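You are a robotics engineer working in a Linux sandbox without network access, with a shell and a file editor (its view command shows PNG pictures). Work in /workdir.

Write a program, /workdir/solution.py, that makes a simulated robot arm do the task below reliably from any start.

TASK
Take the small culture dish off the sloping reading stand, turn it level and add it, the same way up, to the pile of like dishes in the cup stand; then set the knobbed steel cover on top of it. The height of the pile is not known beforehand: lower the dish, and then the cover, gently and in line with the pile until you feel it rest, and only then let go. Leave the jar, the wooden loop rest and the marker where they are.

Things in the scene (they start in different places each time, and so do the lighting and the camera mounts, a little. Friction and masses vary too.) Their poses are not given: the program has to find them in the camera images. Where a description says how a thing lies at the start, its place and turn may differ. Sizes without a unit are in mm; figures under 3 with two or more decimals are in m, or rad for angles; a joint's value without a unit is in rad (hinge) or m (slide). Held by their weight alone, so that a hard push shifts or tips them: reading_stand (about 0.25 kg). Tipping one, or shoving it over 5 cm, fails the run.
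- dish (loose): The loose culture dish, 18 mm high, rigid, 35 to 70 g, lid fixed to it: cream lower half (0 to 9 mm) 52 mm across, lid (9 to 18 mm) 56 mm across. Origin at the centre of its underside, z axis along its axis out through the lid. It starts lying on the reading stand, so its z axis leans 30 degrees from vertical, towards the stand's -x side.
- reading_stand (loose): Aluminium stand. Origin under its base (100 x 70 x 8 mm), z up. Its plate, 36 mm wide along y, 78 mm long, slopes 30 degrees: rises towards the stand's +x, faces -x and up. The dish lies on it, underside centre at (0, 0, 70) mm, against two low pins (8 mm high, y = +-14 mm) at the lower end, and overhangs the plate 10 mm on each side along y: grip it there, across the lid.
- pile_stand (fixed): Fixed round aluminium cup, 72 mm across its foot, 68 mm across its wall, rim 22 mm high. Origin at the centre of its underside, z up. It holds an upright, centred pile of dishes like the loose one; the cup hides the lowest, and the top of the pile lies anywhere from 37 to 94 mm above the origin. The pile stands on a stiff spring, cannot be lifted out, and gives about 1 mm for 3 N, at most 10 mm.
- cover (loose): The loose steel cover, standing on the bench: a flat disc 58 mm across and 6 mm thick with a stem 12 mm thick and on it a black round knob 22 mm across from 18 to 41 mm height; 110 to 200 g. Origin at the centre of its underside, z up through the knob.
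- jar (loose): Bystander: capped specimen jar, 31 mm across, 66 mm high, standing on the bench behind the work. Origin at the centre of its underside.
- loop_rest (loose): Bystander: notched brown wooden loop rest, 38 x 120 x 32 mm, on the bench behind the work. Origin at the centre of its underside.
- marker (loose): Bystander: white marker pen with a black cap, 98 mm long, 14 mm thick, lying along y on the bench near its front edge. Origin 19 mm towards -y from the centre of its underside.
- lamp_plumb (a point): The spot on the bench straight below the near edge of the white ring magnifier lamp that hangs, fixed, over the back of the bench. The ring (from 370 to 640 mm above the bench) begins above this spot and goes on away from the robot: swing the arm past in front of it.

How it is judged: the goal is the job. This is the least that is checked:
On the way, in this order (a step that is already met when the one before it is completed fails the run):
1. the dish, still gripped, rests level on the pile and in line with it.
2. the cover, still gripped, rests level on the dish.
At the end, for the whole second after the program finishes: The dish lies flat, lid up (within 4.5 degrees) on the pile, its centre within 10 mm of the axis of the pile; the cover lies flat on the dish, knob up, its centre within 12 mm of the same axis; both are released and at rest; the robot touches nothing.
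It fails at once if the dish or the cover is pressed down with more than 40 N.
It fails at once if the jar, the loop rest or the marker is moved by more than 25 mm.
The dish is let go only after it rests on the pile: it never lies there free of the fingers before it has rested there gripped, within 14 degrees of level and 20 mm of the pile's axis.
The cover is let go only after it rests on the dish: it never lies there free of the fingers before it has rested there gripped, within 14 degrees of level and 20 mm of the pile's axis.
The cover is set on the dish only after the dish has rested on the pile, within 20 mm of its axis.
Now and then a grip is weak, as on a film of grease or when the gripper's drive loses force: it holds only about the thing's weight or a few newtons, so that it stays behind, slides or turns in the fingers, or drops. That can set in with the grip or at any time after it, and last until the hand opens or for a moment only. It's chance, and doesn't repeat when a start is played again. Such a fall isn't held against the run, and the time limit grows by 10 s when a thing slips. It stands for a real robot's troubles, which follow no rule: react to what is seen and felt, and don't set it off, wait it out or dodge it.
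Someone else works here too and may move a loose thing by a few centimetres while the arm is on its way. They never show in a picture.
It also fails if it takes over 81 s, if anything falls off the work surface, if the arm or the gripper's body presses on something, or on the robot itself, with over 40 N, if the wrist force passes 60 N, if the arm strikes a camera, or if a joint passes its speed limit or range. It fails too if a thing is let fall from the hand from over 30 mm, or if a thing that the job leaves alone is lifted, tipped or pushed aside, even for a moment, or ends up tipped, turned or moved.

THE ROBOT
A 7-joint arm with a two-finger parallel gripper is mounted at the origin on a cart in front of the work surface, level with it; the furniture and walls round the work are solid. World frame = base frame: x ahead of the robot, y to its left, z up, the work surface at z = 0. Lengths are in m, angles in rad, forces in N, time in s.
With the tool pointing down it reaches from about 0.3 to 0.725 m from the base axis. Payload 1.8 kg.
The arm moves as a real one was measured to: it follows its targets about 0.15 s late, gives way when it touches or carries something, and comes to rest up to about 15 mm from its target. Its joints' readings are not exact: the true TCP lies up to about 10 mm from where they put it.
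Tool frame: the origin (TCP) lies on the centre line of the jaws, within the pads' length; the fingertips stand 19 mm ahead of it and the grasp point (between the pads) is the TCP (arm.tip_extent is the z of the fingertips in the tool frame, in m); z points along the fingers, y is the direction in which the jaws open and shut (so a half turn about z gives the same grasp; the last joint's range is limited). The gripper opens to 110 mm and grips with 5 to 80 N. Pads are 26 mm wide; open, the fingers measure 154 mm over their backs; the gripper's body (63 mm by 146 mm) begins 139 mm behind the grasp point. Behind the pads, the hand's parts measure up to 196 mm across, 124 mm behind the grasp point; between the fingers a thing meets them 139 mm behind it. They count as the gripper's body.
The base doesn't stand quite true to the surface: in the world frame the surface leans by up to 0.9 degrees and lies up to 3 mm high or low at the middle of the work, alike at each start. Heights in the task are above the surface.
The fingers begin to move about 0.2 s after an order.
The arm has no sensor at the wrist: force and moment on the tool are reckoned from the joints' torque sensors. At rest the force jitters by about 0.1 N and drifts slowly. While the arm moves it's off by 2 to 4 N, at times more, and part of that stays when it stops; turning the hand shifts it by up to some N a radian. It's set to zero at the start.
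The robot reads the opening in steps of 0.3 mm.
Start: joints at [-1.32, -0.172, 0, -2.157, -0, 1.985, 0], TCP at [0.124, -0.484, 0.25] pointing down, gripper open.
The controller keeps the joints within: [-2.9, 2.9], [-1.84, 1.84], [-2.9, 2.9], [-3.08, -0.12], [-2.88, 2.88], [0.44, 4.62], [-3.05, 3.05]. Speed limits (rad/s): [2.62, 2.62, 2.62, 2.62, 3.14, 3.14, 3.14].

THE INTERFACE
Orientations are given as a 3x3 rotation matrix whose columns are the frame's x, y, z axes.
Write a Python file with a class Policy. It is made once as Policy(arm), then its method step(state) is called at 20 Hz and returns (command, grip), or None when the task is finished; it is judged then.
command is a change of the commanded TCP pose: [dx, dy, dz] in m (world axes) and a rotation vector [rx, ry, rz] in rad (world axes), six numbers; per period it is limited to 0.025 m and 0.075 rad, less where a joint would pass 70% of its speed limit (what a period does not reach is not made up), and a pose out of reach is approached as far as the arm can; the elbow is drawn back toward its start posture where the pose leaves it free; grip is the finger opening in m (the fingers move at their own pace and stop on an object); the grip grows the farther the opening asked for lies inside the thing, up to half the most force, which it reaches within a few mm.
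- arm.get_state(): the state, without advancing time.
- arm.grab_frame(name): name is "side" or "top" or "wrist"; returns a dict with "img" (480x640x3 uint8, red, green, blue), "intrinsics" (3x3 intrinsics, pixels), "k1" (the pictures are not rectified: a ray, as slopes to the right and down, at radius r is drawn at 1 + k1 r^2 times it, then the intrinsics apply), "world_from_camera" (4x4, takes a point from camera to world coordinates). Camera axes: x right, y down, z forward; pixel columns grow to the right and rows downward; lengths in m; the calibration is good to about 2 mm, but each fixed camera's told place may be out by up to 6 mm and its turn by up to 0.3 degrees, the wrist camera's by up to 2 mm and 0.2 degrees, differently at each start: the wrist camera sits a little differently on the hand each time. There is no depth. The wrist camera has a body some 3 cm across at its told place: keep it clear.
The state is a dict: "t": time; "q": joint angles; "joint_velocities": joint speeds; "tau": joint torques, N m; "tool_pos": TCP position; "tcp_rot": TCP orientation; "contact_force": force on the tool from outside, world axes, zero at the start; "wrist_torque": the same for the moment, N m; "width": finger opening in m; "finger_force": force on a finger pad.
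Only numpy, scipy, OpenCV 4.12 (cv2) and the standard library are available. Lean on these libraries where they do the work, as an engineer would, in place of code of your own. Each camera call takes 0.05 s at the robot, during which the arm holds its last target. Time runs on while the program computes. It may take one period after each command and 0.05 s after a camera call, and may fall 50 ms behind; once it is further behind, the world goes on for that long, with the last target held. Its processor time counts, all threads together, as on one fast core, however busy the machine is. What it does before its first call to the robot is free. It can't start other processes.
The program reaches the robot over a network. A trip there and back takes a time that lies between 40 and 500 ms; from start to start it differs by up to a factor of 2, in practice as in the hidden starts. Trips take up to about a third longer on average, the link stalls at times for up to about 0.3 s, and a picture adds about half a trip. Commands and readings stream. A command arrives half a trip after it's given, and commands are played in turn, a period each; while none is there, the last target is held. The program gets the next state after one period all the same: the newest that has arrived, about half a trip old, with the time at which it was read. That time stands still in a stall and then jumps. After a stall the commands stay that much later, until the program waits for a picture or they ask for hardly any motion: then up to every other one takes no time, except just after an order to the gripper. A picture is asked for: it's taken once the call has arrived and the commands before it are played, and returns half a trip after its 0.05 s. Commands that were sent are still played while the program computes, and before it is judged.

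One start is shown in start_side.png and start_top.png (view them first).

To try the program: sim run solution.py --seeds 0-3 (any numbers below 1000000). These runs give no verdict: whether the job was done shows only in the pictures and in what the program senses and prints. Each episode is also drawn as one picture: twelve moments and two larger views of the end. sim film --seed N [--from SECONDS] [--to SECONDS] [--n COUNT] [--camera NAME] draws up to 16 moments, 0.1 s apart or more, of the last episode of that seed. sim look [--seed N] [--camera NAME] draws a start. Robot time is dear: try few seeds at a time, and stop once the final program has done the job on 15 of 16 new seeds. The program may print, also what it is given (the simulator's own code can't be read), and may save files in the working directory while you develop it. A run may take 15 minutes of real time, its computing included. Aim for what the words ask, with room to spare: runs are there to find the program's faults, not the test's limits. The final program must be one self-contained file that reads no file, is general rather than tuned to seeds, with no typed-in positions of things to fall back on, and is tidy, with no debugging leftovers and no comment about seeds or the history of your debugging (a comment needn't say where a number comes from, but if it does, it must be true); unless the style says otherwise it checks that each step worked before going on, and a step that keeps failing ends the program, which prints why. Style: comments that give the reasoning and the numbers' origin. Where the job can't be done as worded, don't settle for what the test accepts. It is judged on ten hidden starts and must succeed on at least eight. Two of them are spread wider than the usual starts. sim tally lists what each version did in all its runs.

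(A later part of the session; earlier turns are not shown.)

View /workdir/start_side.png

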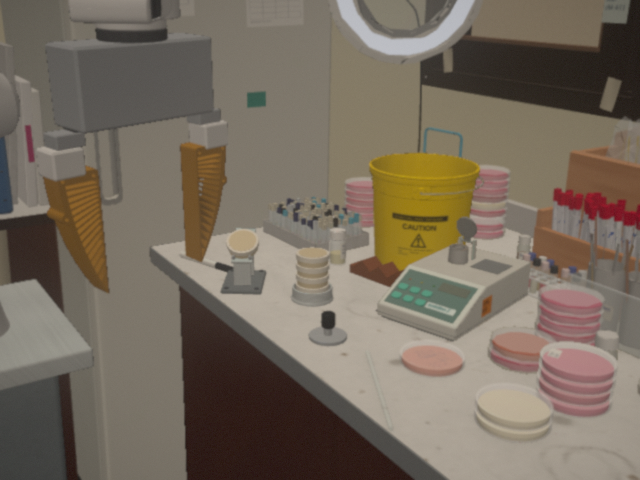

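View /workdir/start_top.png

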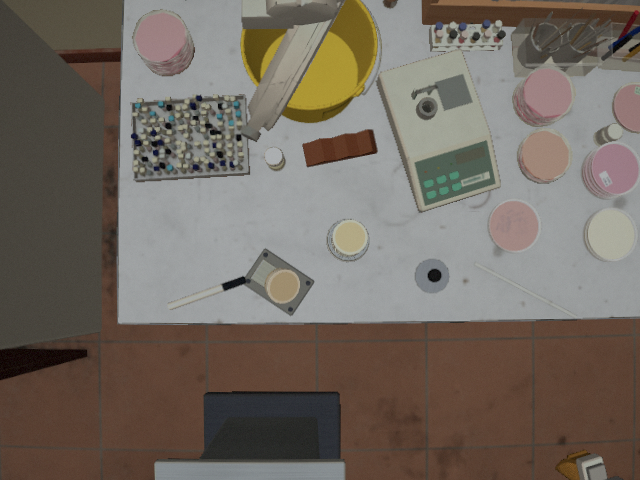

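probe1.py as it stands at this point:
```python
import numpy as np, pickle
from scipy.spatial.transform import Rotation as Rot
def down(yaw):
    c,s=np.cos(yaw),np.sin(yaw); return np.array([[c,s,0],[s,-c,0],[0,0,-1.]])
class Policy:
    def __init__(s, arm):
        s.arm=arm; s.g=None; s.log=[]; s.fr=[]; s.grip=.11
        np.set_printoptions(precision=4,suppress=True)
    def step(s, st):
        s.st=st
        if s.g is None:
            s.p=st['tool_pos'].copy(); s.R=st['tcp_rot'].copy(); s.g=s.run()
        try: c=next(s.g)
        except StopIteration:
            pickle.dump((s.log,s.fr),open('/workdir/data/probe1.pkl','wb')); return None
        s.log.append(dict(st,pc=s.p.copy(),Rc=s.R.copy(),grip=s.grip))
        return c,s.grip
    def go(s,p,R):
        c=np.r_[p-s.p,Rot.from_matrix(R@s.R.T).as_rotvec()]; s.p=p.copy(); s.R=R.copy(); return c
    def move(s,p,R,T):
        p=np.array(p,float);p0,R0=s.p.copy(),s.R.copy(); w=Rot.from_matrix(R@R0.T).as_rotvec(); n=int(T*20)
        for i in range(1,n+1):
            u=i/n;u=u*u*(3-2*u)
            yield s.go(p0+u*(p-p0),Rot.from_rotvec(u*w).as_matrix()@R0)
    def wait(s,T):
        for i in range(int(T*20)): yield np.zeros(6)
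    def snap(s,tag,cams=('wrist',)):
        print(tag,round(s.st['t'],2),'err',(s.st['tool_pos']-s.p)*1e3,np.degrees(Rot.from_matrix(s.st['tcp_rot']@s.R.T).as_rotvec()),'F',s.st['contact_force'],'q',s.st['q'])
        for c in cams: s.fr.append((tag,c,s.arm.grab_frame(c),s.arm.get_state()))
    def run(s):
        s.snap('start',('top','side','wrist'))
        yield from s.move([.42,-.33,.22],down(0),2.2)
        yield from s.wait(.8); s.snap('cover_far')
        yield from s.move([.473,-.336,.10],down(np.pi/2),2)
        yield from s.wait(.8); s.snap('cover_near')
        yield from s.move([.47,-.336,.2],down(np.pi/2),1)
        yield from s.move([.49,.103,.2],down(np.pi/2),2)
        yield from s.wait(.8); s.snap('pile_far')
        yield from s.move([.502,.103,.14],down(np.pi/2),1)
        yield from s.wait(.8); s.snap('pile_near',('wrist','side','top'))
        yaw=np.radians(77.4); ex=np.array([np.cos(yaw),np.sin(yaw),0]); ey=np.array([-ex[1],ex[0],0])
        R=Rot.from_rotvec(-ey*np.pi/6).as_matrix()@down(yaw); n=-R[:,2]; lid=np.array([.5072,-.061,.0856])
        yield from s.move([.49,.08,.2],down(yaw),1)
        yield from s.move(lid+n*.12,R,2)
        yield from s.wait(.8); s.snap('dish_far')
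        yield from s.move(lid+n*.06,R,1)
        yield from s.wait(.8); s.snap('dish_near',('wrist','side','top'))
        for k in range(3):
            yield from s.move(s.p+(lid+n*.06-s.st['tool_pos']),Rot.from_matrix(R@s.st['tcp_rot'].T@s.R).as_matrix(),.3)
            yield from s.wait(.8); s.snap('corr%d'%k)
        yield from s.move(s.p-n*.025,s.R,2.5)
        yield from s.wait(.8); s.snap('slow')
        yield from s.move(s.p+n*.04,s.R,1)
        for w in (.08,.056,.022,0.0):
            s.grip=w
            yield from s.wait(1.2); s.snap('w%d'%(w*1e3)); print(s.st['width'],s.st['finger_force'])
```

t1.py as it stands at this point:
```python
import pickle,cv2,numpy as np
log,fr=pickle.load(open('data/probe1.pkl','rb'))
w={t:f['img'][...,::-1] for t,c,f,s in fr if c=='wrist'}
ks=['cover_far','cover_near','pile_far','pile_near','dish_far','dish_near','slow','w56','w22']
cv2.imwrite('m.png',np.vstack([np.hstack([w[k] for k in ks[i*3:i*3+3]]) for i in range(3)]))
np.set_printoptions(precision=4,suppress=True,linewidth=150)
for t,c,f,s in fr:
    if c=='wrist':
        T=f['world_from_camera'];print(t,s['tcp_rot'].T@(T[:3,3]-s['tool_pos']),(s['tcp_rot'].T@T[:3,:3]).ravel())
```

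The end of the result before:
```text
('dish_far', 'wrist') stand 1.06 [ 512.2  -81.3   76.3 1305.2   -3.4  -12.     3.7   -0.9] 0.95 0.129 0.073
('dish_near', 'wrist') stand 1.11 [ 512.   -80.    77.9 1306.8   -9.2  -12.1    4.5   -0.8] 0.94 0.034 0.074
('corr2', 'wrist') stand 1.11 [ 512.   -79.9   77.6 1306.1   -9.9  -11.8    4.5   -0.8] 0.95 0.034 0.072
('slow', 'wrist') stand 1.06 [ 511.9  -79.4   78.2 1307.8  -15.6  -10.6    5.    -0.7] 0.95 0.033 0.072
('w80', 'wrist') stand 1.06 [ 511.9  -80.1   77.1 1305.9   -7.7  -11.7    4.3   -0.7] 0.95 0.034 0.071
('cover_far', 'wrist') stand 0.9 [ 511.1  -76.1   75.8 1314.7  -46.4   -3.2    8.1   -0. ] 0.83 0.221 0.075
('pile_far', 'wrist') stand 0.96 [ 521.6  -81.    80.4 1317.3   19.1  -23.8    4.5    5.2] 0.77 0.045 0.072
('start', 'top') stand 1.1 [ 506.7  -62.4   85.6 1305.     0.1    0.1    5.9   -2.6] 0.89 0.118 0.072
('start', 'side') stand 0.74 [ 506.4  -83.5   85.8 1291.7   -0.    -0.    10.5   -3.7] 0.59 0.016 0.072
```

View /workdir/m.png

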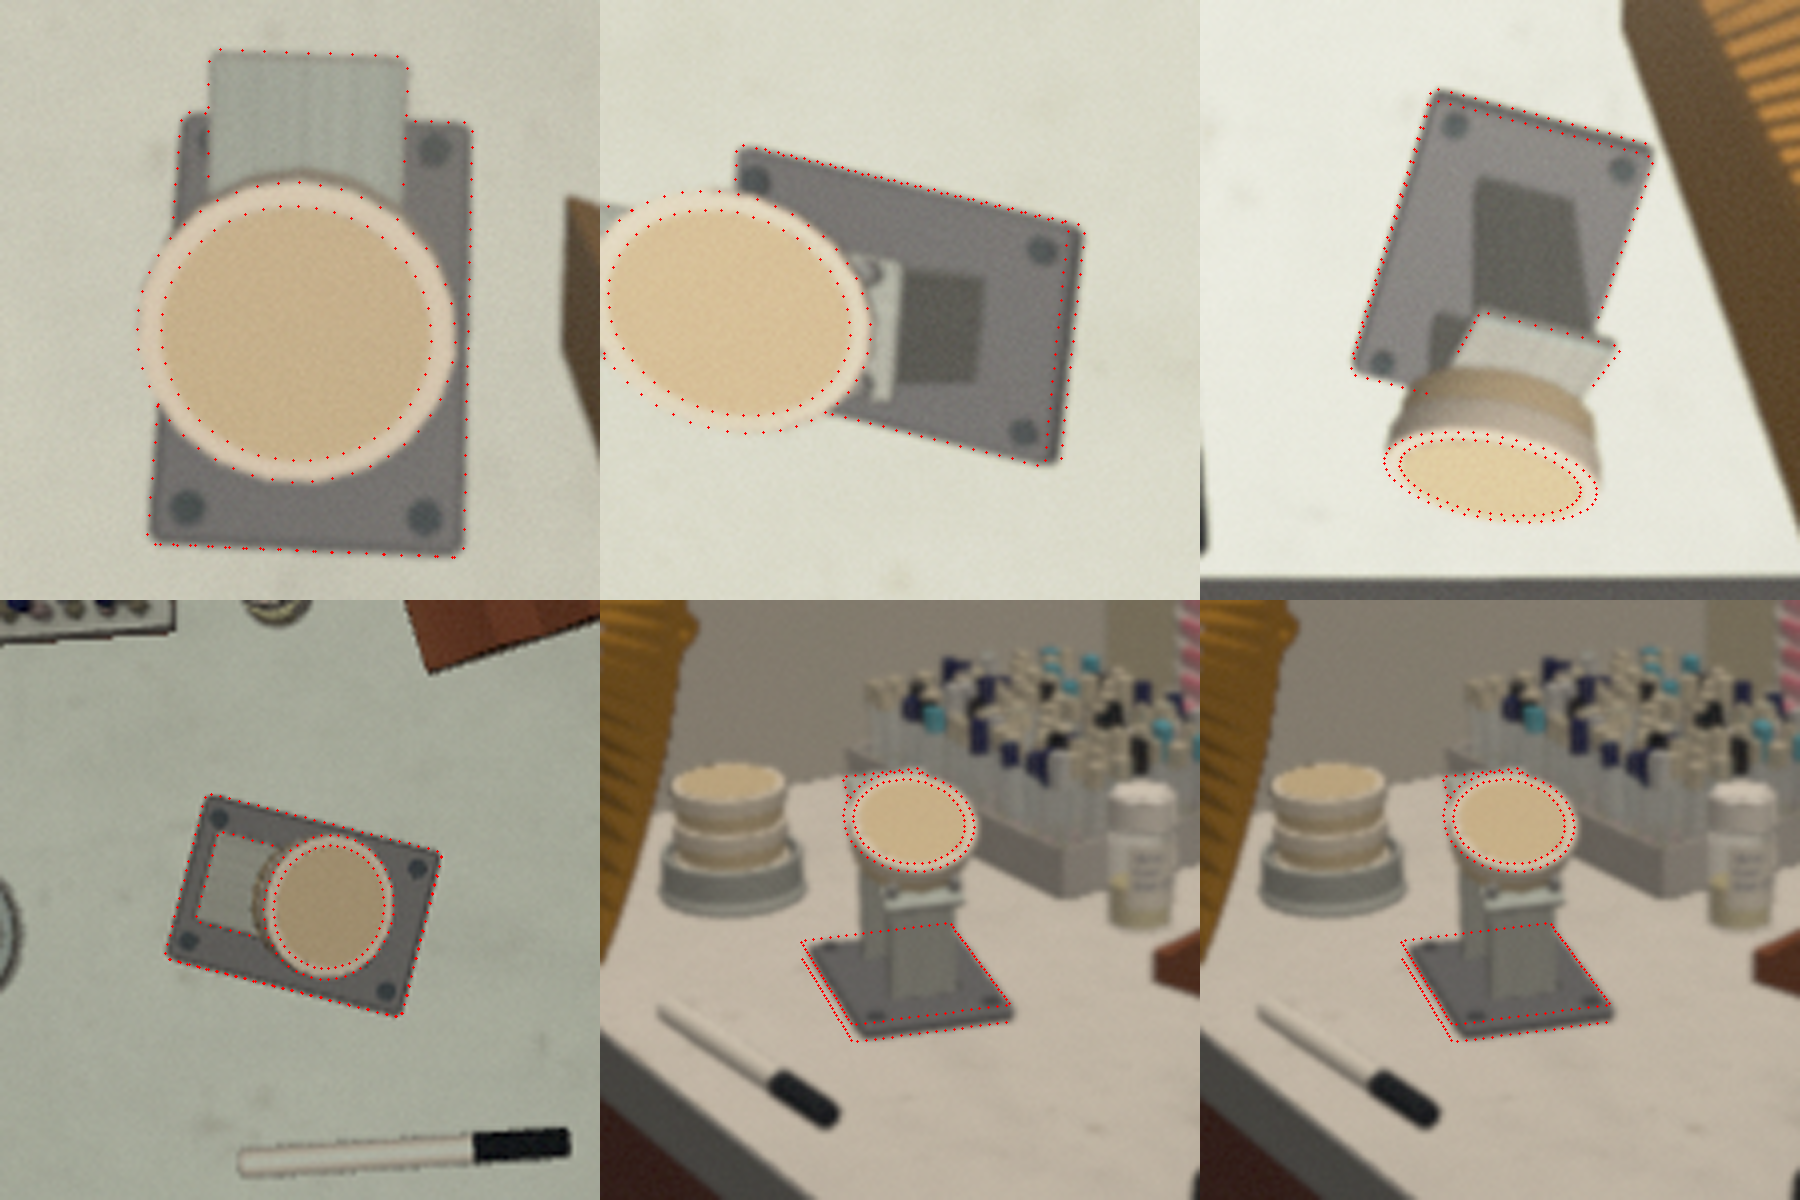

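```bash
cd /workdir; cat > solution.py <<'E'
"""Move a culture dish from its sloping stand onto the pile, then cover it."""
from collections import deque
from typing import NamedTuple

import cv2
import numpy as np
from scipy.optimize import least_squares
from scipy.spatial.transform import Rotation

PERIOD = 0.05
UP = np.array([0.0, 0.0, 1.0])


# ------------------------------------------------------------------ geometry

def turn(vector):
    return Rotation.from_rotvec(vector).as_matrix()


class Pose(NamedTuple):
    pos: np.ndarray
    rot: np.ndarray = np.eye(3)

    def __matmul__(self, other):
        return Pose(self.pos + self.rot @ other.pos, self.rot @ other.rot)

    def inverse(self):
        return Pose(-self.rot.T @ self.pos, self.rot.T)

    def shifted(self, shift):
        return Pose(self.pos + shift, self.rot)

    def plus(self, change):
        """This pose after a shift and a turn about its origin, both in world axes."""
        return Pose(self.pos + change[:3], turn(change[3:]) @ self.rot)

    def minus(self, other):
        """The change that takes the other pose to this one."""
        return np.r_[self.pos - other.pos, Rotation.from_matrix(self.rot @ other.rot.T).as_rotvec()]

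    @property
    def axis(self):
        return self.rot[:, 2]


def size(change):
    """Length and angle of a six-number change of pose."""
    return np.linalg.norm(change[:3]), np.linalg.norm(change[3:])


def lean(axis):
    return np.arccos(np.clip(axis[2], -1, 1))


def upright(axis, heading):
    """A frame with this z axis whose x axis points as nearly as it can along the heading."""
    y = np.cross(axis, [np.cos(heading), np.sin(heading), 0.0])
    y /= np.linalg.norm(y)
    return np.column_stack([np.cross(y, axis), y, axis])


def grid(xs, ys, zs):
    return np.stack(np.meshgrid(xs, ys, zs), axis=-1).reshape(-1, 3)


def span(half, step):
    count = round(half / step)
    return np.arange(-count, count + 1) * step


# -------------------------------------------------------------------- models

class Shape:
    """Edge points with their directions, and the convex solids that can hide edges."""

    def __init__(self, points=(), tangents=(), solids=()):
        self.points = np.reshape(points, (-1, 3))
        self.tangents = np.reshape(tangents, (-1, 3))
        self.solids = list(solids)      # each is (normals, offsets): inside is normals @ p < offsets

    def __add__(self, other):
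        return Shape(np.vstack([self.points, other.points]),
                     np.vstack([self.tangents, other.tangents]), self.solids + other.solids)

    def at(self, pose):
        pos, rot = pose
        solids = [(n @ rot.T, d + n @ (rot.T @ pos)) for n, d in self.solids]
        return Shape(self.points @ rot.T + pos, self.tangents @ rot.T, solids)

    def hides(self, eye, points):
        """Which sight lines pass through a solid. Solids shrink 0.1 mm so their own edges show."""
        hidden = np.zeros(len(points), bool)
        for normals, offsets in self.solids:
            rate = (points - eye) @ normals.T
            rate[np.abs(rate) < 1e-9] = 1e-9
            crossing = (offsets - 1e-4 - normals @ eye) / rate
            enter = np.where(rate < 0, crossing, 0.0).max(axis=1)
            leave = np.where(rate > 0, crossing, 1.0).min(axis=1)
            hidden |= enter < np.minimum(leave, 1.0)
        return hidden


def ring(radius, z, count=48):
    angle = np.arange(count) * 2 * np.pi / count
    cos, sin = np.cos(angle), np.sin(angle)
    return Shape(np.c_[radius * cos, radius * sin, np.full(count, z)], np.c_[-sin, cos, np.zeros(count)])


def lines(*corners, step=0.004):
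    shape = Shape()
    for a, b in zip(np.array(corners[:-1], float), np.array(corners[1:], float)):
        length = np.linalg.norm(b - a)
        count = round(length / step)
        shape += Shape(a + np.outer((np.arange(count) + 0.5) / count, b - a),
                       np.tile((b - a) / length, (count, 1)))
    return shape


def rod(radius, low, high):
    sides = ring(1.0, 0.0).points
    return Shape(solids=[(np.vstack([sides, UP, -UP]), np.r_[np.full(len(sides), radius), high, -low])])


def block(low, high):
    return Shape(solids=[(np.vstack([np.eye(3), -np.eye(3)]), np.r_[high, np.negative(low)])])


DISH_HEIGHT = 0.018
LID = ring(0.028, 0) + ring(0.0238, 0)
LID_KEY = ring(0.028, 0, 24) + ring(0.0238, 0, 24)
DISH_SHAPE = LID + rod(0.028, -0.009, 0) + rod(0.026, -DISH_HEIGHT, -0.009)

SLOPE = turn([0, -np.radians(30), 0])
SEAT = Pose(0.070 * UP, SLOPE) @ Pose(DISH_HEIGHT * UP)     # the lid in the stand's frame


def stand_shape():
    """The stand in the frame of the lid that lies on it."""
    corners = [(-0.045, -0.035), (0.055, -0.035), (0.055, 0.035), (-0.045, 0.035), (-0.045, -0.035)]
    base = (lines(*[(*c, 0.008) for c in corners]) + lines(*[(*c, 0.0) for c in corners])
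            + block((-0.045, -0.035, 0), (0.055, 0.035, 0.008)))
    z = -DISH_HEIGHT
    plate = (lines((0.022, -0.018, z), (0.047, -0.018, z), (0.047, 0.018, z), (0.022, 0.018, z))
             + block((-0.031, -0.018, z - 0.004), (0.047, 0.018, z)))
    return base.at(SEAT.inverse()) + plate


LOADED_STAND = DISH_SHAPE + stand_shape()


def pile_shape(height):
    cup = ring(0.034, 0.022) + ring(0.036, 0) + rod(0.034, 0, 0.022)
    return LID + rod(0.028, 0.022 - height, 0) + cup.at(Pose(-height * UP))


PILE_HEIGHTS = np.arange(0.034, 0.098, 0.003)
PILES = [pile_shape(height) for height in PILE_HEIGHTS]

COVER_KEY = ring(0.029, 0, 32)
COVER_SHAPE = (ring(0.029, 0, 64) + ring(0.029, -0.006, 32) + rod(0.029, -0.006, 0)
               + ring(0.0105, 0.015, 24) + ring(0.0105, 0.032, 24) + rod(0.0105, 0.015, 0.032))


def finger_shape(width, tip):
    """The pads' outlines and the fingers' bulk in the tool frame."""
    shape = Shape()
    for side in (-1, 1):
        y = side * width / 2
        shape += lines((0.013, y, tip), (-0.013, y, tip), step=0.001)
        shape += lines((-0.013, y, tip), (-0.013, y, tip - 0.05), step=0.002)
        low, high = sorted((y, y + side * 0.022))
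        shape += block((-0.013, low, -0.12), (0.013, high, tip))
    return shape


class Load(NamedTuple):
    name: str
    key: Shape
    shape: Shape
    thickness: float    # from the underside up to the model's origin
    width: float        # across the part that is gripped
    opening: float      # of the jaws on the way in and out
    tips: float         # height of the fingertips over the underside when gripped


DISH = Load("dish", LID_KEY, DISH_SHAPE, DISH_HEIGHT, 0.056, 0.086, 0.0045)
COVER = Load("cover", COVER_KEY, COVER_SHAPE, 0.006, 0.022, 0.064, 0.019)


# -------------------------------------------------------------------- vision

class Sighting(NamedTuple):
    shape: Shape
    pose: Pose
    quality: float      # share of the model's visible edge points that lie on a picture edge


class View:
    """One picture, prepared for matching models to its edges."""

    def __init__(self, shot, camera, hiders=Shape()):
        self.img = shot["img"]
        self.lens = np.float32(shot["intrinsics"])
        self.k1 = np.float32(shot["k1"])
        self.eye, self.rot = camera
        self.hiders = hiders
        smooth = cv2.GaussianBlur(np.float32(self.img), (0, 0), 0.7)
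        self.gx = cv2.Sobel(smooth, -1, 1, 0, scale=1 / 8)
        self.gy = cv2.Sobel(smooth, -1, 0, 1, scale=1 / 8)
        xx, xy, yy = (cv2.transform(a * b, np.ones((1, 3)))
                      for a, b in ((self.gx, self.gx), (self.gx, self.gy), (self.gy, self.gy)))
        contrast = 0.5 * (xx + yy + cv2.GaussianBlur(xx + yy, (0, 0), 2.0))
        self.field = (xx - yy + 2j * xy) / (contrast + 2.0 ** 2)
        self.field[[0, -1]] = self.field[:, [0, -1]] = 0

    def pixels(self, x, y, z):
        x, y = x / z, y / z
        stretch = 1 + self.k1 * (x * x + y * y)
        return (self.lens[0, 0] * x * stretch + self.lens[0, 2],
                self.lens[1, 1] * y * stretch + self.lens[1, 2])

    def project(self, points):
        return np.stack(self.pixels(*((points - self.eye) @ self.rot).T), axis=-1)

    def outline(self, shape):
        """The visible edge points of a placed shape, their pixels and their normals in the picture."""
        seen = ~(shape + self.hiders).hides(self.eye, shape.points)
        points = shape.points[seen]
        pixels = self.project(points)
        along = self.project(points + 1e-3 * shape.tangents[seen]) - pixels
        normals = along[:, ::-1] * [1, -1] / (np.linalg.norm(along, axis=1, keepdims=True) + 1e-9)
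        return points, pixels, normals

    def scan(self, shape, shifts):
        """How well a placed shape lines up with the picture's edges after each shift."""
        points, _, normals = self.outline(shape)
        points = np.float32((points - self.eye) @ self.rot)
        shifts = np.float32(shifts @ self.rot)
        u, v = self.pixels(*(shifts[:, None, i] + points[None, :, i] for i in range(3)))
        rows, cols = self.field.shape
        met = self.field[np.int32(np.clip(v + 0.5, 0, rows - 1)), np.int32(np.clip(u + 0.5, 0, cols - 1))]
        wanted = np.complex64((normals[:, 0] - 1j * normals[:, 1]) ** 2)
        return (met @ wanted).real / max(len(points), len(shape.points) / 2)

    def nearest_edges(self, pixels, normals, reach):
        """Sub-pixel distance along each normal to the nearest clear edge, and a weight (0: none)."""
        steps = span(reach + 0.25, 0.25)
        u, v = (np.float32(pixels[:, None, i] + steps * normals[:, None, i]) for i in range(2))
        gx, gy = (cv2.remap(g, u, v, cv2.INTER_CUBIC) for g in (self.gx, self.gy))
        slope = np.linalg.norm(gx * normals[:, None, :1] + gy * normals[:, None, 1:], axis=2)
        before, here, after = slope[:, :-2], slope[:, 1:-1], slope[:, 2:]
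        clarity = np.where((here > before) & (here >= after) & (here > 2.0), np.minimum(here / 6.0, 1), 0)
        best = np.arange(len(pixels)), (clarity * np.exp(-0.5 * (steps[1:-1] / reach) ** 2)).argmax(axis=1)
        bend = np.minimum(before - 2 * here + after, -1e-6)
        return (steps[1:-1] + 0.125 * (before - after) / bend)[best], clarity[best]

    def fit(self, shape, guess, tilt, twist=0.1):
        """Pull a model onto the nearby edges."""
        spread = np.array([0.01, 0.01, 0.01, tilt, tilt, twist])
        pose = guess
        for reach in (2.5, 2.0, 1.5, 1.5):
            points, pixels, normals = self.outline(shape.at(pose))
            if len(points) < 20:
                return Sighting(shape, guess, 0.0)
            offsets, weights = self.nearest_edges(pixels, normals, reach)
            nudges = (d[:3] + np.cross(d[3:], points - pose.pos) for d in np.diag(0.01 * spread))
            rates = np.stack([((self.project(points + n) - pixels) * normals).sum(axis=1) / 0.01
                              for n in nudges], axis=1)
            matrix = np.vstack([rates * weights[:, None], np.eye(6)])
            wanted = np.r_[offsets * weights, guess.minus(pose) / spread]
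            step = least_squares(lambda x: matrix @ x - wanted, np.zeros(6), lambda x: matrix,
                                 loss="soft_l1", f_scale=0.2, ftol=1e-4).x
            pose = pose.plus(step * spread)
        on_edge = (weights > 0) & (np.abs(offsets - rates @ step) < 0.7)
        return Sighting(shape, pose, on_edge.mean())

    def peaks(self, keys, spots, count):
        """The spots where any of the key outlines matches best, at least 8 pixels apart."""
        centre = spots.mean(axis=0)
        bare = [Shape(key.points, key.tangents) for key in keys]
        hiders, self.hiders = self.hiders, Shape()
        score = np.max([self.scan(key.at(Pose(centre)), spots - centre) for key in bare], axis=0)
        self.hiders = hiders
        pixels = self.project(spots)
        found = []
        for _ in range(count):
            best = score.argmax()
            if score[best] > 0.15:
                found.append(spots[best])
            score[np.linalg.norm(pixels - pixels[best], axis=1) < 8] = 0
        return found

    def find(self, keys, variants, spots, count=2, tilt=0.02):
        """Scan the spots with the keys, try each (shape, rotation) at the best, and fit the winner."""
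        best_score, best = 0.0, None
        for spot in self.peaks(keys, spots, count):
            ray = spot - self.eye
            pixel = np.linalg.norm(ray) / self.lens[0, 0]
            shifts = (grid(span(2 * pixel, pixel), span(2 * pixel, pixel), 0)[:, None]
                      + np.outer(span(0.02, 0.02), ray)).reshape(-1, 3)
            for shape, rot in variants:
                score = self.scan(shape.at(Pose(spot, rot)), shifts)
                if score.max() > best_score:
                    best_score, best = score.max(), (shape, Pose(spot + shifts[score.argmax()], rot))
        return self.fit(*best, tilt) if best else Sighting(Shape(), Pose(np.zeros(3)), 0.0)

    def at_height(self, sighting, z):
        """Slide a sighting along its line of sight to a known height."""
        ray = sighting.pose.pos - self.eye
        return sighting._replace(pose=Pose(self.eye + ray * (z - self.eye[2]) / ray[2], sighting.pose.rot))


GOOD_FIT = 0.55


def reachable(z):
    spots = grid(np.arange(0.3, 0.725, 0.0025), span(0.66, 0.0025), z)
    return spots[np.hypot(spots[:, 0], spots[:, 1]) < 0.725]


def survey_stand(view):
    rots = [turn(UP * yaw) @ SLOPE for yaw in np.radians(np.arange(0, 360, 7.5))]
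    keys = [LID_KEY.at(Pose(np.zeros(3), rot)) for rot in rots[:24:6]]
    found = view.find(keys, [(LOADED_STAND, rot) for rot in rots], reachable(SEAT.pos[2]), 4, tilt=0.003)
    return view.at_height(found, SEAT.pos[2])


def survey_pile(view):
    found = view.find([LID_KEY], [(shape, np.eye(3)) for shape in PILES], reachable(0.065), 4, tilt=0.003)
    return view.at_height(found, PILE_HEIGHTS[PILES.index(found.shape)]) if found.quality else found


def survey_cover(view):
    found = view.find([COVER_KEY], [(COVER_SHAPE, np.eye(3))], reachable(COVER.thickness), 12, tilt=0.003)
    return view.at_height(found, COVER.thickness)


# -------------------------------------------------------------------- motion

class Setback(Exception):
    """A step went wrong in a way that another try may cure."""


class GiveUp(Exception):
    """The job cannot be finished."""


class Servo:
    """Steers the measured tool pose onto a wanted one."""

    def __init__(self, state, trip):
        self.state = state
        self.fresh = True
        self.wanted = self.commanded = self.tool
        self.delay = round((trip + 0.2) / PERIOD)
        self.history = deque([(self.wanted, self.commanded)] * (self.delay + 3), self.delay + 3)
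        self.lag = np.zeros(6)
        self.trim = np.ones(6)
        self.grip = 0.11

    @property
    def tool(self):
        return Pose(self.state["tool_pos"], self.state["tcp_rot"])

    @property
    def force(self):
        return self.state["contact_force"]

    def sense(self, state):
        self.fresh = state["t"] > self.state["t"]
        self.state = state

    def command(self):
        moved, turned = size(self.wanted.minus(self.history[0][0]))
        window = len(self.history) * PERIOD
        if moved > 0.04 * window or turned > 0.15 * window:
            self.lag *= 0.97
        elif self.fresh:
            seen = self.tool.minus(self.history[-self.delay][1])
            self.lag += 0.25 * self.trim * (seen - self.lag)
        change = self.wanted.plus(-self.lag).minus(self.commanded)
        length, angle = size(change)
        change /= max(1.0, length / 0.024, angle / 0.072)
        self.commanded = self.commanded.plus(change)
        self.history.append((self.wanted, self.commanded))
        return change

    def reverse(self):
        self.lag = -self.lag

    def wait(self, seconds):
        for _ in range(round(seconds / PERIOD)):
            yield

    def glide(self, *poses, speed=0.35):
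        """Pass through the poses, each leg eased in and out and overlapping the next."""
        origin = self.wanted
        legs, end, previous = [], 0.0, 0.0
        for a, b in zip((origin, *poses), poses):
            change = b.minus(a)
            length, angle = size(change)
            duration = max(1.5 * length / speed, np.sqrt(6 * length / 1.0), 1.5 * angle / 1.1, PERIOD)
            start = end - 0.35 * min(duration, previous)
            legs.append((start, duration, change))
            end, previous = start + duration, duration
        for t in np.arange(PERIOD, end + PERIOD, PERIOD):
            self.wanted = origin
            for start, duration, change in legs:
                u = np.clip((t - start) / duration, 0, 1)
                self.wanted = self.wanted.plus(u * u * (3 - 2 * u) * change)
            yield

    def settle(self, tolerance, patience=1.5):
        """Wait until the tool is still and close to the wanted pose."""
        yield from self.wait(self.delay * PERIOD)
        for _ in range(round(patience / PERIOD)):
            before = self.tool
            yield
            miss, skew = size(self.tool.minus(self.wanted))
            still = self.fresh and size(self.tool.minus(before))[0] < 0.008 * PERIOD
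            if still and miss < tolerance and skew < 10 * tolerance:
                return


# ------------------------------------------------------------------- the job

HEADING = np.pi / 2
FLIP = np.diag([1.0, -1.0, -1.0])
LEVEL = upright(UP, HEADING)
LANE = 0.5
STAND_TOP = 0.10


class Policy:
    def __init__(self, arm):
        self.arm = arm
        self.tip = arm.tip_extent
        self.servo = None
        self.job = self.run()
        self.camera_error = np.zeros(3)

    def step(self, state):
        if self.servo:
            self.servo.sense(state)
        try:
            next(self.job)
        except StopIteration:
            return None
        except GiveUp as why:
            print(f"Stopped: {why}")
            return None
        return self.servo.command(), self.servo.grip

    def run(self):
        dish, cover = self.survey()
        yield from self.measure_pile()
        yield from self.transfer(DISH, dish)
        yield from self.transfer(COVER, cover)
        print("Done: the dish and the cover are on the pile.")

    # ---- looking

    def shoot(self, name):
        shot = self.arm.grab_frame(name)
        matrix = shot["world_from_camera"]
        return shot, Pose(matrix[:3, 3], matrix[:3, :3])

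    def survey(self):
        before = self.arm.get_state()
        _, wrist = self.shoot("wrist")
        top = View(*self.shoot("top"))
        state = self.arm.get_state()
        trip = np.clip(((state["t"] - before["t"]) / 2 - 0.05) / 1.5, 0.04, 0.5)
        self.servo = Servo(state, trip)
        self.mount = self.servo.tool.inverse() @ wrist
        dish, self.pile, cover = survey_stand(top), survey_pile(top), survey_cover(top)
        for name, found in (("dish", dish), ("pile", self.pile), ("cover", cover)):
            if found.quality < GOOD_FIT:
                raise GiveUp(f"the {name} cannot be found in the top picture")
        return dish, cover

    def look(self):
        """A wrist picture and the tool's pose when it was taken."""
        shot, camera = self.shoot("wrist")
        tool = camera @ self.mount.inverse()
        fingers = finger_shape(self.servo.state["width"], self.tip).at(tool)
        return View(shot, camera.shifted(-tool.rot @ self.camera_error), fingers), tool

    def calibrate(self, view, tool):
        found = view.fit(finger_shape(self.servo.state["width"], self.tip), tool, 1e-3, 1e-3)
        error = tool.rot.T @ (found.pose.pos - tool.pos)
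        if found.quality > GOOD_FIT and np.linalg.norm(error) < 0.004:
            self.camera_error += error
            view.eye = view.eye - tool.rot @ error

    def measure_pile(self):
        hover = Pose(np.r_[self.pile.pose.pos[:2], PILE_HEIGHTS[-1] + 0.05], LEVEL @ FLIP)
        yield from self.travel(hover)
        reach, depth = 0.04, 0.075
        for _ in range(4):
            yield from self.servo.settle(0.005)
            view, tool = self.look()
            self.calibrate(view, tool)
            spots = self.pile.pose.pos + grid(span(reach, 0.002), span(reach, 0.002), span(depth, 0.0125))
            found = view.find([LID_KEY], [(shape, LEVEL) for shape in PILES], spots)
            if found.quality < GOOD_FIT:
                continue
            self.pile = found
            hover = Pose(found.pose.pos + 0.045 * UP, LEVEL @ FLIP)
            if size(hover.minus(tool))[0] < 0.015:
                return
            reach, depth = 0.01, 0.0125
            yield from self.servo.glide(hover)
        raise GiveUp("the pile cannot be made out from close by")

    def track(self, load, sighting, reach):
        view, tool = self.look()
        shape, pose, _ = sighting
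        yaws = span(0.3, 0.06) if shape is LOADED_STAND and reach > 0.02 else [0.0]
        spots = pose.pos + grid(span(reach, 0.002), span(reach, 0.002), span(0.012, 0.012))
        found = view.find([load.key.at(Pose(np.zeros(3), pose.rot))],
                          [(shape, turn(UP * yaw) @ pose.rot) for yaw in yaws], spots, 3)
        if found.quality < GOOD_FIT:
            raise Setback(f"the {load.name} is not where it was last seen")
        return found

    def held_pose(self, load, expected):
        """The load's pose in the tool frame."""
        view, tool = self.look()
        guess = tool @ expected
        rots = [turn(tool.rot[:, 1] * angle) @ guess.rot for angle in span(0.5, 0.125)]
        spots = guess.pos + grid(span(0.012, 0.001), span(0.002, 0.001), span(0.018, 0.003)) @ tool.rot.T
        found = view.find([load.key.at(Pose(np.zeros(3), rot)) for rot in rots[::2]],
                          [(load.shape, rot) for rot in rots], spots, 2, tilt=0.05)
        if found.quality < GOOD_FIT:
            raise Setback(f"the {load.name} cannot be seen between the fingers")
        return tool.inverse() @ found.pose

    # ---- moving

    def travel(self, goal, hang=None):
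        servo = self.servo
        hang = self.tip if hang is None else hang
        cruise = max(STAND_TOP, self.pile.pose.pos[2]) + 0.03 + hang
        start = servo.wanted
        above = goal.shifted(-0.025 * goal.axis)
        rise = start.shifted(UP * max(cruise - start.pos[2], 0))
        over = above.shifted(UP * max(cruise - above.pos[2], 0))
        lane = [p.shifted([min(LANE - p.pos[0], 0), 0, 0]) for p in (rise, over)]
        yield from servo.glide(rise, *lane, over, goal)

    def holding(self, load, motion):
        for _ in motion:
            if self.servo.state["width"] < load.width - 0.004:
                raise Setback(f"the {load.name} slipped out of the fingers")
            yield

    def unobstructed(self, motion):
        rest = self.servo.force
        for _ in motion:
            if (rest - self.servo.force) @ self.servo.tool.axis > 8:
                self.servo.wanted = self.servo.tool
                raise Setback("the fingers met something on the way in")
            yield

    def grasp_pose(self, load, pose, standoff=0.0):
        rot = pose.rot if pose.rot[:2, 0] @ [0.5, 0.87] > 0 else pose.rot @ np.diag([-1.0, -1.0, 1.0])
        if lean(pose.axis) < 0.1:
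            rot = upright(pose.axis, HEADING)
        return Pose(pose.pos, rot) @ Pose(UP * (load.tips - load.thickness + self.tip + standoff), FLIP)

    def transfer(self, load, sighting):
        self.sighting = sighting
        for _ in range(1):
            try:
                held = yield from self.pick(load)
                yield from self.place(load, held)
                return
            except Setback as why:
                print(f"{self.servo.state['t']:.1f} s: {why}")
        raise GiveUp(f"the {load.name} could not be placed in five tries")

    def pick(self, load):
        servo = self.servo
        servo.grip = load.opening
        yield from self.travel(self.grasp_pose(load, self.sighting.pose, 0.065))
        yield from servo.settle(0.01)
        self.sighting = self.track(load, self.sighting, 0.07)
        for _ in range(3):
            yield from servo.glide(self.grasp_pose(load, self.sighting.pose, 0.032), speed=0.15)
            yield from servo.settle(0.003)
            before, self.sighting = self.sighting, self.track(load, self.sighting, 0.05)
            if size(self.sighting.pose.minus(before.pose))[0] < 0.006:
                break
        for _ in range(3):
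            yield from self.unobstructed(servo.glide(self.grasp_pose(load, self.sighting.pose), speed=0.04))
            yield from self.unobstructed(servo.settle(0.001))
            self.sighting = self.track(load, self.sighting, 0.012)
            if size(self.grasp_pose(load, self.sighting.pose).minus(servo.tool))[0] < 0.002:
                break
        else:
            raise Setback(f"the fingers cannot be lined up with the {load.name}")
        held = servo.tool.inverse() @ self.sighting.pose
        servo.trim[:] = 0
        for servo.grip in np.arange(load.width + 0.008, load.width - 0.0085, -0.002):
            yield
        yield from servo.wait(0.25 + servo.delay * PERIOD)
        servo.trim[:] = 1
        if abs(servo.state["width"] - load.width) > 0.004:
            raise Setback(f"the fingers did not close on the {load.name}")
        servo.reverse()
        yield from self.holding(load, servo.glide(servo.wanted.shifted(0.025 * UP)))
        yield from self.holding(load, servo.wait(servo.delay * PERIOD))
        return self.held_pose(load, held)

    def resting_pose(self, load, held):
        """Where the tool is when the load that it holds lies centred on the pile."""
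        top = self.pile.pose
        seat = Pose(top.pos + load.thickness * top.axis, upright(top.axis, HEADING))
        x = held.rot.T @ [1.0, 0.0, 0.0]
        return seat @ Pose(held.pos, held.rot @ turn(UP * np.arctan2(x[1], x[0]))).inverse()

    def place(self, load, held):
        servo = self.servo
        gap = 0.014
        yield from self.holding(load, self.travel(self.resting_pose(load, held).shifted(gap * UP),
                                                  self.tip + load.tips))
        yield from self.holding(load, servo.settle(0.003))
        held = self.held_pose(load, held)
        rest = self.resting_pose(load, held)
        yield from self.holding(load, servo.glide(rest.shifted((gap - 0.003) * UP), speed=0.03))
        yield from self.holding(load, servo.settle(0.0012))
        yield from self.holding(load, self.touch_down(load, rest))
        self.held_pose(load, held)
        for servo.grip in np.arange(load.width - 0.004, load.width + 0.006, 0.002):
            yield
        servo.grip = load.opening
        yield from servo.wait(0.25 + servo.delay * PERIOD)
        servo.trim[:] = 1
        servo.reverse()
        yield from servo.glide(servo.wanted.shifted(0.035 * UP))
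        yield from servo.settle(0.01)
        expected = self.pile.pose.shifted(load.thickness * UP)
        found = self.track(load, Sighting(load.shape, expected, 1.0), 0.02)
        self.pile = self.pile._replace(pose=Pose(np.r_[expected.pos[:2], found.pose.pos[2]], expected.rot))

    def touch_down(self, load, rest):
        servo = self.servo
        servo.trim[2] = 0
        free = deque([servo.force[2]], 12)
        while True:
            height = servo.tool.pos[2] - rest.pos[2]
            if height > 0.004:
                free.append(servo.force[2])
            if servo.force[2] - np.median(free) > 3.0:
                servo.trim[:] = 0
                yield from servo.wait(0.25 + servo.delay * PERIOD)
                if servo.force[2] - np.median(free) > 2.0:
                    return
            if height < -0.008:
                raise Setback("no contact")
            if servo.fresh:
                servo.wanted = servo.wanted.shifted(-0.008 * PERIOD * UP)
            yield
E
cat > devtail.py <<'E'

# ---------------- dev logging
import pickle, os, time
np.set_printoptions(precision=1, suppress=True, linewidth=170)
_P = Policy
LOG = dict(states=[], fits=[], shots=[])
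_fit = View.fit
def _logged_fit(self, shape, guess, *a, **k):
    r = _fit(self, shape, guess, *a, **k)
    pts, px, _ = self.outline(shape.at(r.pose))
    LOG['fits'].append(dict(shot=len(LOG['shots'])-1, px=px, pos=r.pose.pos, rot=r.pose.rot, q=r.quality, n=len(shape.points), t=LOG['states'][-1]['t'] if LOG['states'] else 0))
    return r
View.fit = _logged_fit
class Policy(_P):
    def shoot(self, name):
        shot, cam = _P.shoot(self, name)
        LOG['shots'].append(dict(shot, name=name, state=self.servo.state if self.servo else None, err=self.camera_error.copy()))
        return shot, cam
    def note(self, *a): print('%5.1f' % self.servo.state['t'], *a)
    def calibrate(self, *a):
        _P.calibrate(self, *a); self.note('calib', self.camera_error*1e3, 'q %.2f' % LOG['fits'][-1]['q'], 'delay', self.servo.delay)
    def measure_pile(self):
        self.note('top pile', self.pile.pose.pos*1e3, 'q', [round(float(f['q']),2) for f in LOG['fits']])
        yield from _P.measure_pile(self); self.note('pile', self.pile.pose.pos*1e3, np.degrees(self.pile.pose.axis[:2]), 'q %.2f' % self.pile.quality)
    def track(self, load, s, *a, **k):
        r = _P.track(self, load, s, *a, **k)
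        self.note('track', load.name, r.pose.pos*1e3, 'd', (r.pose.pos-s.pose.pos)*1e3, 'lean %.1f q %.2f' % (np.degrees(lean(r.pose.axis)), r.quality), 'servo', self.servo.tool.minus(self.servo.wanted)[:3]*1e3)
        return r
    def held_pose(self, load, e):
        r = _P.held_pose(self, load, e)
        self.note('held', r.pos*1e3, np.degrees(r.axis[:2]), 'q %.2f w %.1f ff %.1f' % (LOG['fits'][-1]['q'], self.servo.state['width']*1e3, self.servo.state['finger_force']))
        return r
    def touch_down(self, load, rest, *a):
        f0 = self.servo.force
        r = yield from _P.touch_down(self, load, rest, *a)
        self.note('touch', (self.servo.tool.pos-rest.pos)*1e3, 'dF', self.servo.force-f0)
        return r
    def step(self, state):
        r = None
        try:
            r = _P.step(self, state)
        finally:
            s = self.servo
            LOG['states'].append(dict(state, want=s.wanted.pos, wantR=s.wanted.rot, cmd=s.commanded.pos, lag=s.lag.copy(), grip=s.grip))
            if r is None or (state['t'] > 78 and not hasattr(self, 'saved')):
                self.saved = 1
                n = len([f for f in os.listdir('/workdir/data') if f.startswith('run')])
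                fn = '/workdir/data/run%03d_%d.pkl' % (n, LOG['fits'][0]['pos'][0]*1e4)
                pickle.dump(LOG, open(fn, 'wb')); print(fn)
        return r
E
cat > t5.py <<'E'
import pickle,time,glob
from solution import *
np.set_printoptions(precision=0,suppress=True,linewidth=150)
log,fr=pickle.load(open('data/probe1.pkl','rb'))
f=fr[0][2];T=f['world_from_camera'];ims=[]
for fn in sorted(glob.glob('looks/top_*.png'),key=lambda s:int(s[10:-4])):
    img=cv2.imread(fn);t=time.process_time()
    v=View(dict(f,img=img[...,::-1].copy()),Pose(T[:3,3],T[:3,:3]))
    r=[survey_stand(v),survey_pile(v),survey_cover(v)]
    print(fn,[(s.pose.pos*1e3,round(float(s.quality),2)) for s in r],round(np.degrees(np.arctan2(r[0].pose.rot[1,0],r[0].pose.rot[0,0]))),round(time.process_time()-t,2))
    for s in r:
        for q in v.outline(s.shape.at(s.pose))[1][::2]: img[int(q[1]+.5)%480,int(q[0]+.5)%640]=(0,0,255)
    ims.append(img[120:340,100:520])
cv2.imwrite('m.png',np.vstack([np.hstack(ims[i*4:i*4+4]) for i in range(5)]))
E
OMP_NUM_THREADS=1 python3 t5.py
```

View /workdir/m.png

```text
looks/top_3.png [(array([ 446., -146.,   86.]), 0.9), (array([530.,  14.,  82.]), 0.78), (array([ 432., -324.,    6.]), 0.96)] 87 8.52
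looks/top_4.png [(array([451., 136.,  86.]), 0.96), (array([ 539., -133.,   91.]), 0.58), (array([ 424., -233.,    6.]), 1.0)] 44 2.08
looks/top_5.png [(array([ 476., -216.,   86.]), 0.72), (array([425.,  68.,  34.]), 0.62), (array([ 434., -312.,    6.]), 0.94)] 65 4.42
looks/top_6.png [(array([502.,  -2.,  86.]), 0.93), (array([ 510., -143.,   34.]), 0.65), (array([ 416., -225.,    6.]), 0.99)] 65 0.89
looks/top_7.png [(array([515., -44.,  86.]), 0.72), (array([458.,  82.,  43.]), 0.85), (array([ 496., -248.,    6.]), 0.93)] 58 1.24
looks/top_8.png [(array([446.,  47.,  86.]), 0.92), (array([ 490., -160.,   76.]), 0.69), (array([ 419., -283.,    6.]), 0.96)] 71 0.95
looks/top_9.png [(array([ 467., -123.,   86.]), 0.81), (array([505.,  38.,  55.]), 0.67), (array([ 467., -278.,    6.]), 0.93)] 92 2.51
looks/top_10.png [(array([448.,  83.,  86.]), 0.98), (array([ 484., -161.,   40.]), 0.77), (array([ 459., -260.,    6.]), 1.0)] 84 0.99
looks/top_11.png [(array([454.,  17.,  86.]), 0.89), (array([ 434., -131.,   43.]), 0.63), (array([ 422., -269.,    6.]), 0.88)] 39 5.55
looks/top_12.png [(array([533., -77.,  86.]), 0.92), (array([473., 109.,  37.]), 0.64), (array([ 431., -212.,    6.]), 1.0)] 70 1.82
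looks/top_13.png [(array([475., -84.,  86.]), 1.0), (array([513.,  89.,  34.]), 0.91), (array([ 470., -240.,    6.]), 1.0)] 75 6.52
looks/top_14.png [(array([ 429., -104.,   86.]), 0.99), (array([479.,  59.,  91.]), 0.85), (array([ 395., -351.,    6.]), 0.93)] 71 0.97
looks/top_15.png [(array([ 485., -118.,   86.]), 0.84), (array([457.,  49.,  61.]), 0.71), (array([ 429., -260.,    6.]), 0.96)] 76 3.93
looks/top_16.png [(array([ 514., -168.,   86.]), 0.89), (array([454., 109.,  46.]), 0.69), (array([ 446., -272.,    6.]), 1.0)] 46 1.99
looks/top_17.png [(array([508., -17.,  86.]), 1.0), (array([ 473., -169.,   34.]), 0.67), (array([ 476., -273.,    6.]), 0.99)] 66 1.38
looks/top_18.png [(array([ 462., -142.,   86.]), 0.98), (array([451., 119.,  94.]), 0.92), (array([ 476., -325.,    6.]), 0.9)] 74 7.84
looks/top_19.png [(array([ 507., -158.,   86.]), 0.97), (array([490.,  96.,  61.]), 0.89), (array([ 445., -305.,    6.]), 0.97)] 72 4.15
looks/top_20.png [(array([ 517., -118.,   86.]), 0.96), (array([524.,  21.,  64.]), 0.63), (array([ 422., -307.,    6.]), 0.91)] 64 1.18
looks/top_21.png [(array([486.,  56.,  86.]), 0.87), (array([515., -94.,  82.]), 0.66), (array([ 429., -226.,    6.]), 0.99)] 37 1.31
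looks/top_22.png [(array([ 495., -156.,   86.]), 0.73), (array([457.,  46.,  70.]), 0.73), (array([ 421., -332.,    6.]), 0.96)] 88 5.1
```

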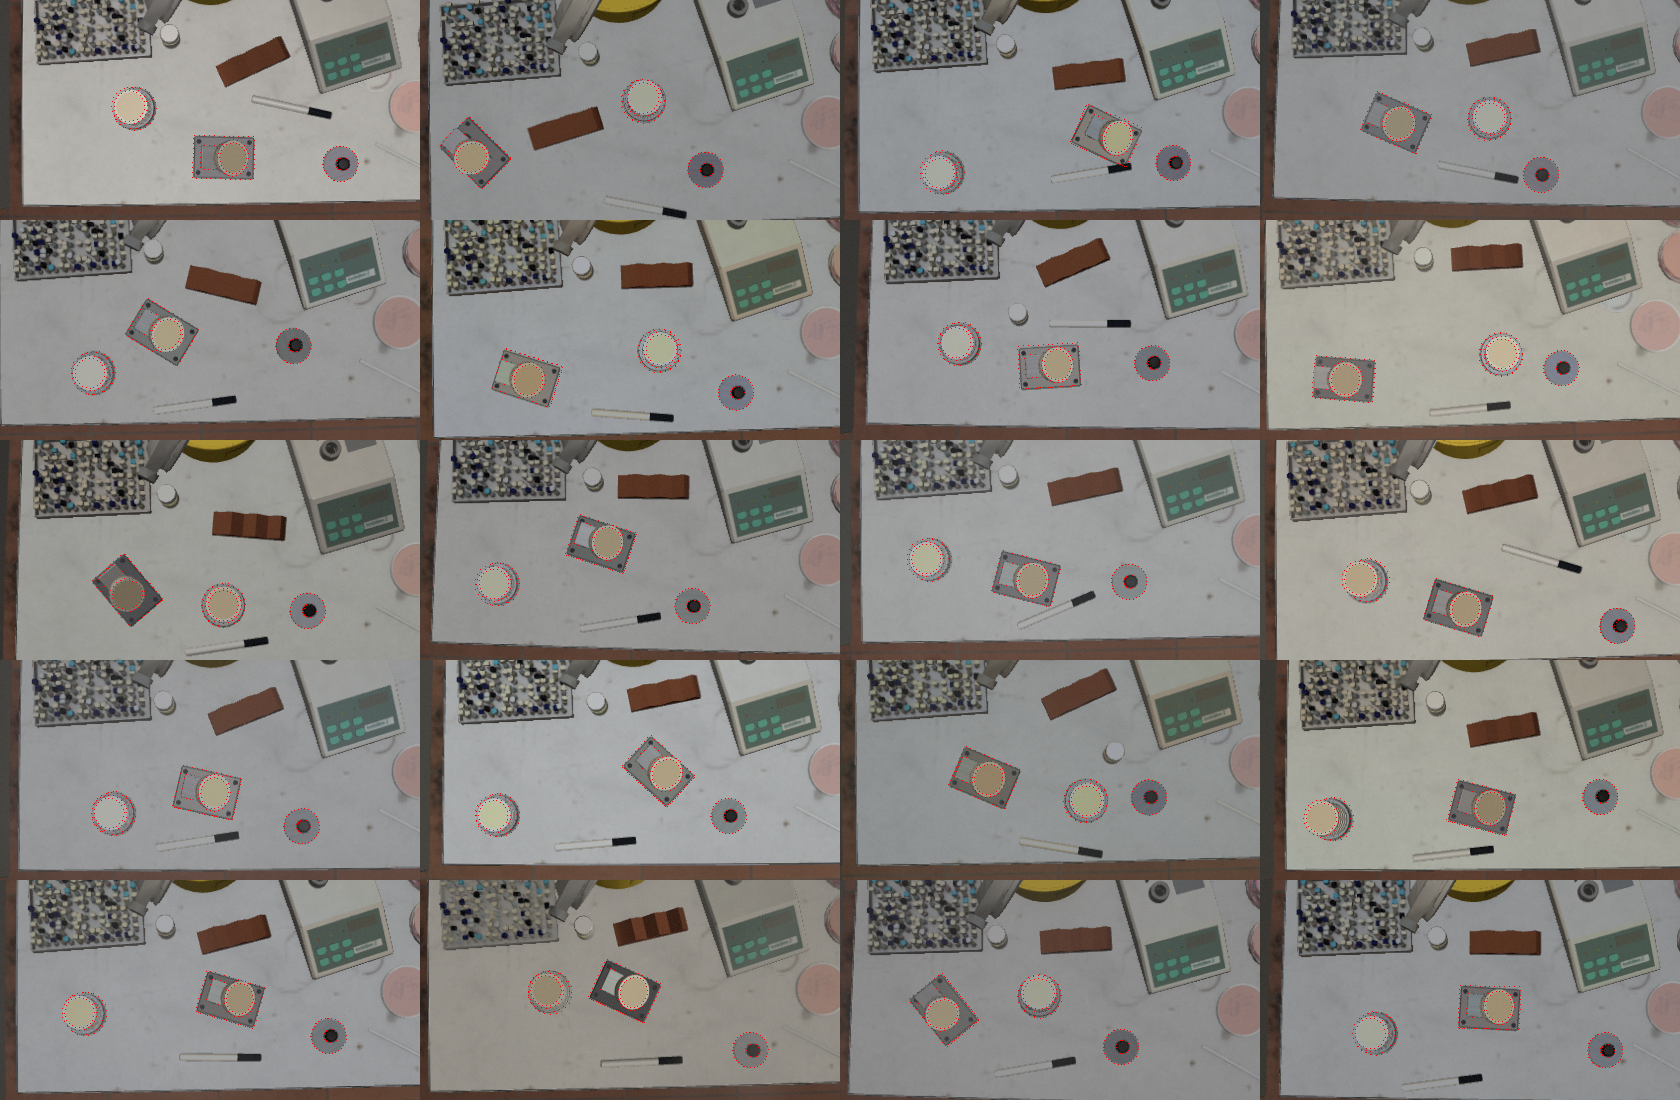

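```bash
cd /workdir; python3 - <<'E'
s=open('solution.py').read()
old=s[s.index("        shifts = np.float32(shifts @ self.rot)\n"):s.index("    def nearest_edges")]
new='''        wanted = np.complex64((normals[:, 0] - 1j * normals[:, 1]) ** 2)
        rows, cols = self.field.shape
        scores = []
        # Small batches stay in the processor's cache.
        for batch in np.array_split(np.float32(shifts @ self.rot), 1 + len(shifts) * len(points) // 12000):
            u, v = self.pixels(*(batch[:, None, i] + points[None, :, i] for i in range(3)))
            met = self.field[np.int32(np.clip(v + 0.5, 0, rows - 1)), np.int32(np.clip(u + 0.5, 0, cols - 1))]
            scores.append((met * wanted).real.sum(axis=1))
        return np.concatenate(scores) / max(len(points), len(shape.points) / 2)

'''
s=s.replace(old,new).replace("if found.quality < GOOD_FIT:\n                raise GiveUp(f\"the {name} cannot","if found.quality < 0.35:\n                raise GiveUp(f\"the {name} cannot")
open('solution.py','w').write(s)
E
OMP_NUM_THREADS=1 python3 t5.py | awk '{print $NF}' | xargs
cat > dev.sh <<'E'
#!/bin/bash
cd /workdir; cat solution.py devtail.py $2 > dev.py; sim run dev.py --seeds $1
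E
chmod +x dev.sh; ./dev.sh 1
```

```text
1.21 1.1 0.9 0.93 0.96 1.01 1.35 1.36 1.35 1.34 1.33 0.92 1.03 1.03 0.9 1.2 1.34 1.32 1.33 1.32
seed 1: ran (19.89 s, 1.47 s of it while the program computed)
  peaks (forces smoothed over 0.04 s; joint_speed as a share of its limit): {'wrist_N': 2.59, 'joint_speed': 0.35}
  printed:
      0.9 top pile [501.1 102.7  61. ] q [1.0, 0.88, 0.93]
      7.0 calib [-1.4 -1.1 -0.1] q 1.00 delay 10
      8.4 calib [-1.2 -1.2 -0.5] q 1.00 delay 10
      8.4 pile [513.1  92.   52.1] [-0.9  0.3] q 0.90
     12.9 track dish [513.3 -79.3  77.9] d [  6.4 -16.5  -7.7] lean 29.3 q 0.96 servo [1.2 6.2 0.9]
     14.3 track dish [513.  -78.1  78. ] d [-0.4  1.2  0.1] lean 29.2 q 0.92 servo [-0.6 -0.3 -0.2]
     17.2 track dish [512.9 -77.4  78.6] d [-0.   0.7  0.6] lean 29.3 q 0.93 servo [0.1 0.5 0.7]
    18.5 s: the fingers did not close on the dish
    Stopped: the dish could not be placed in five tries
    /workdir/data/run000_5071.pkl
seed 1 drawn, picture: /workdir/pics/film_3_1.png
1 run
```

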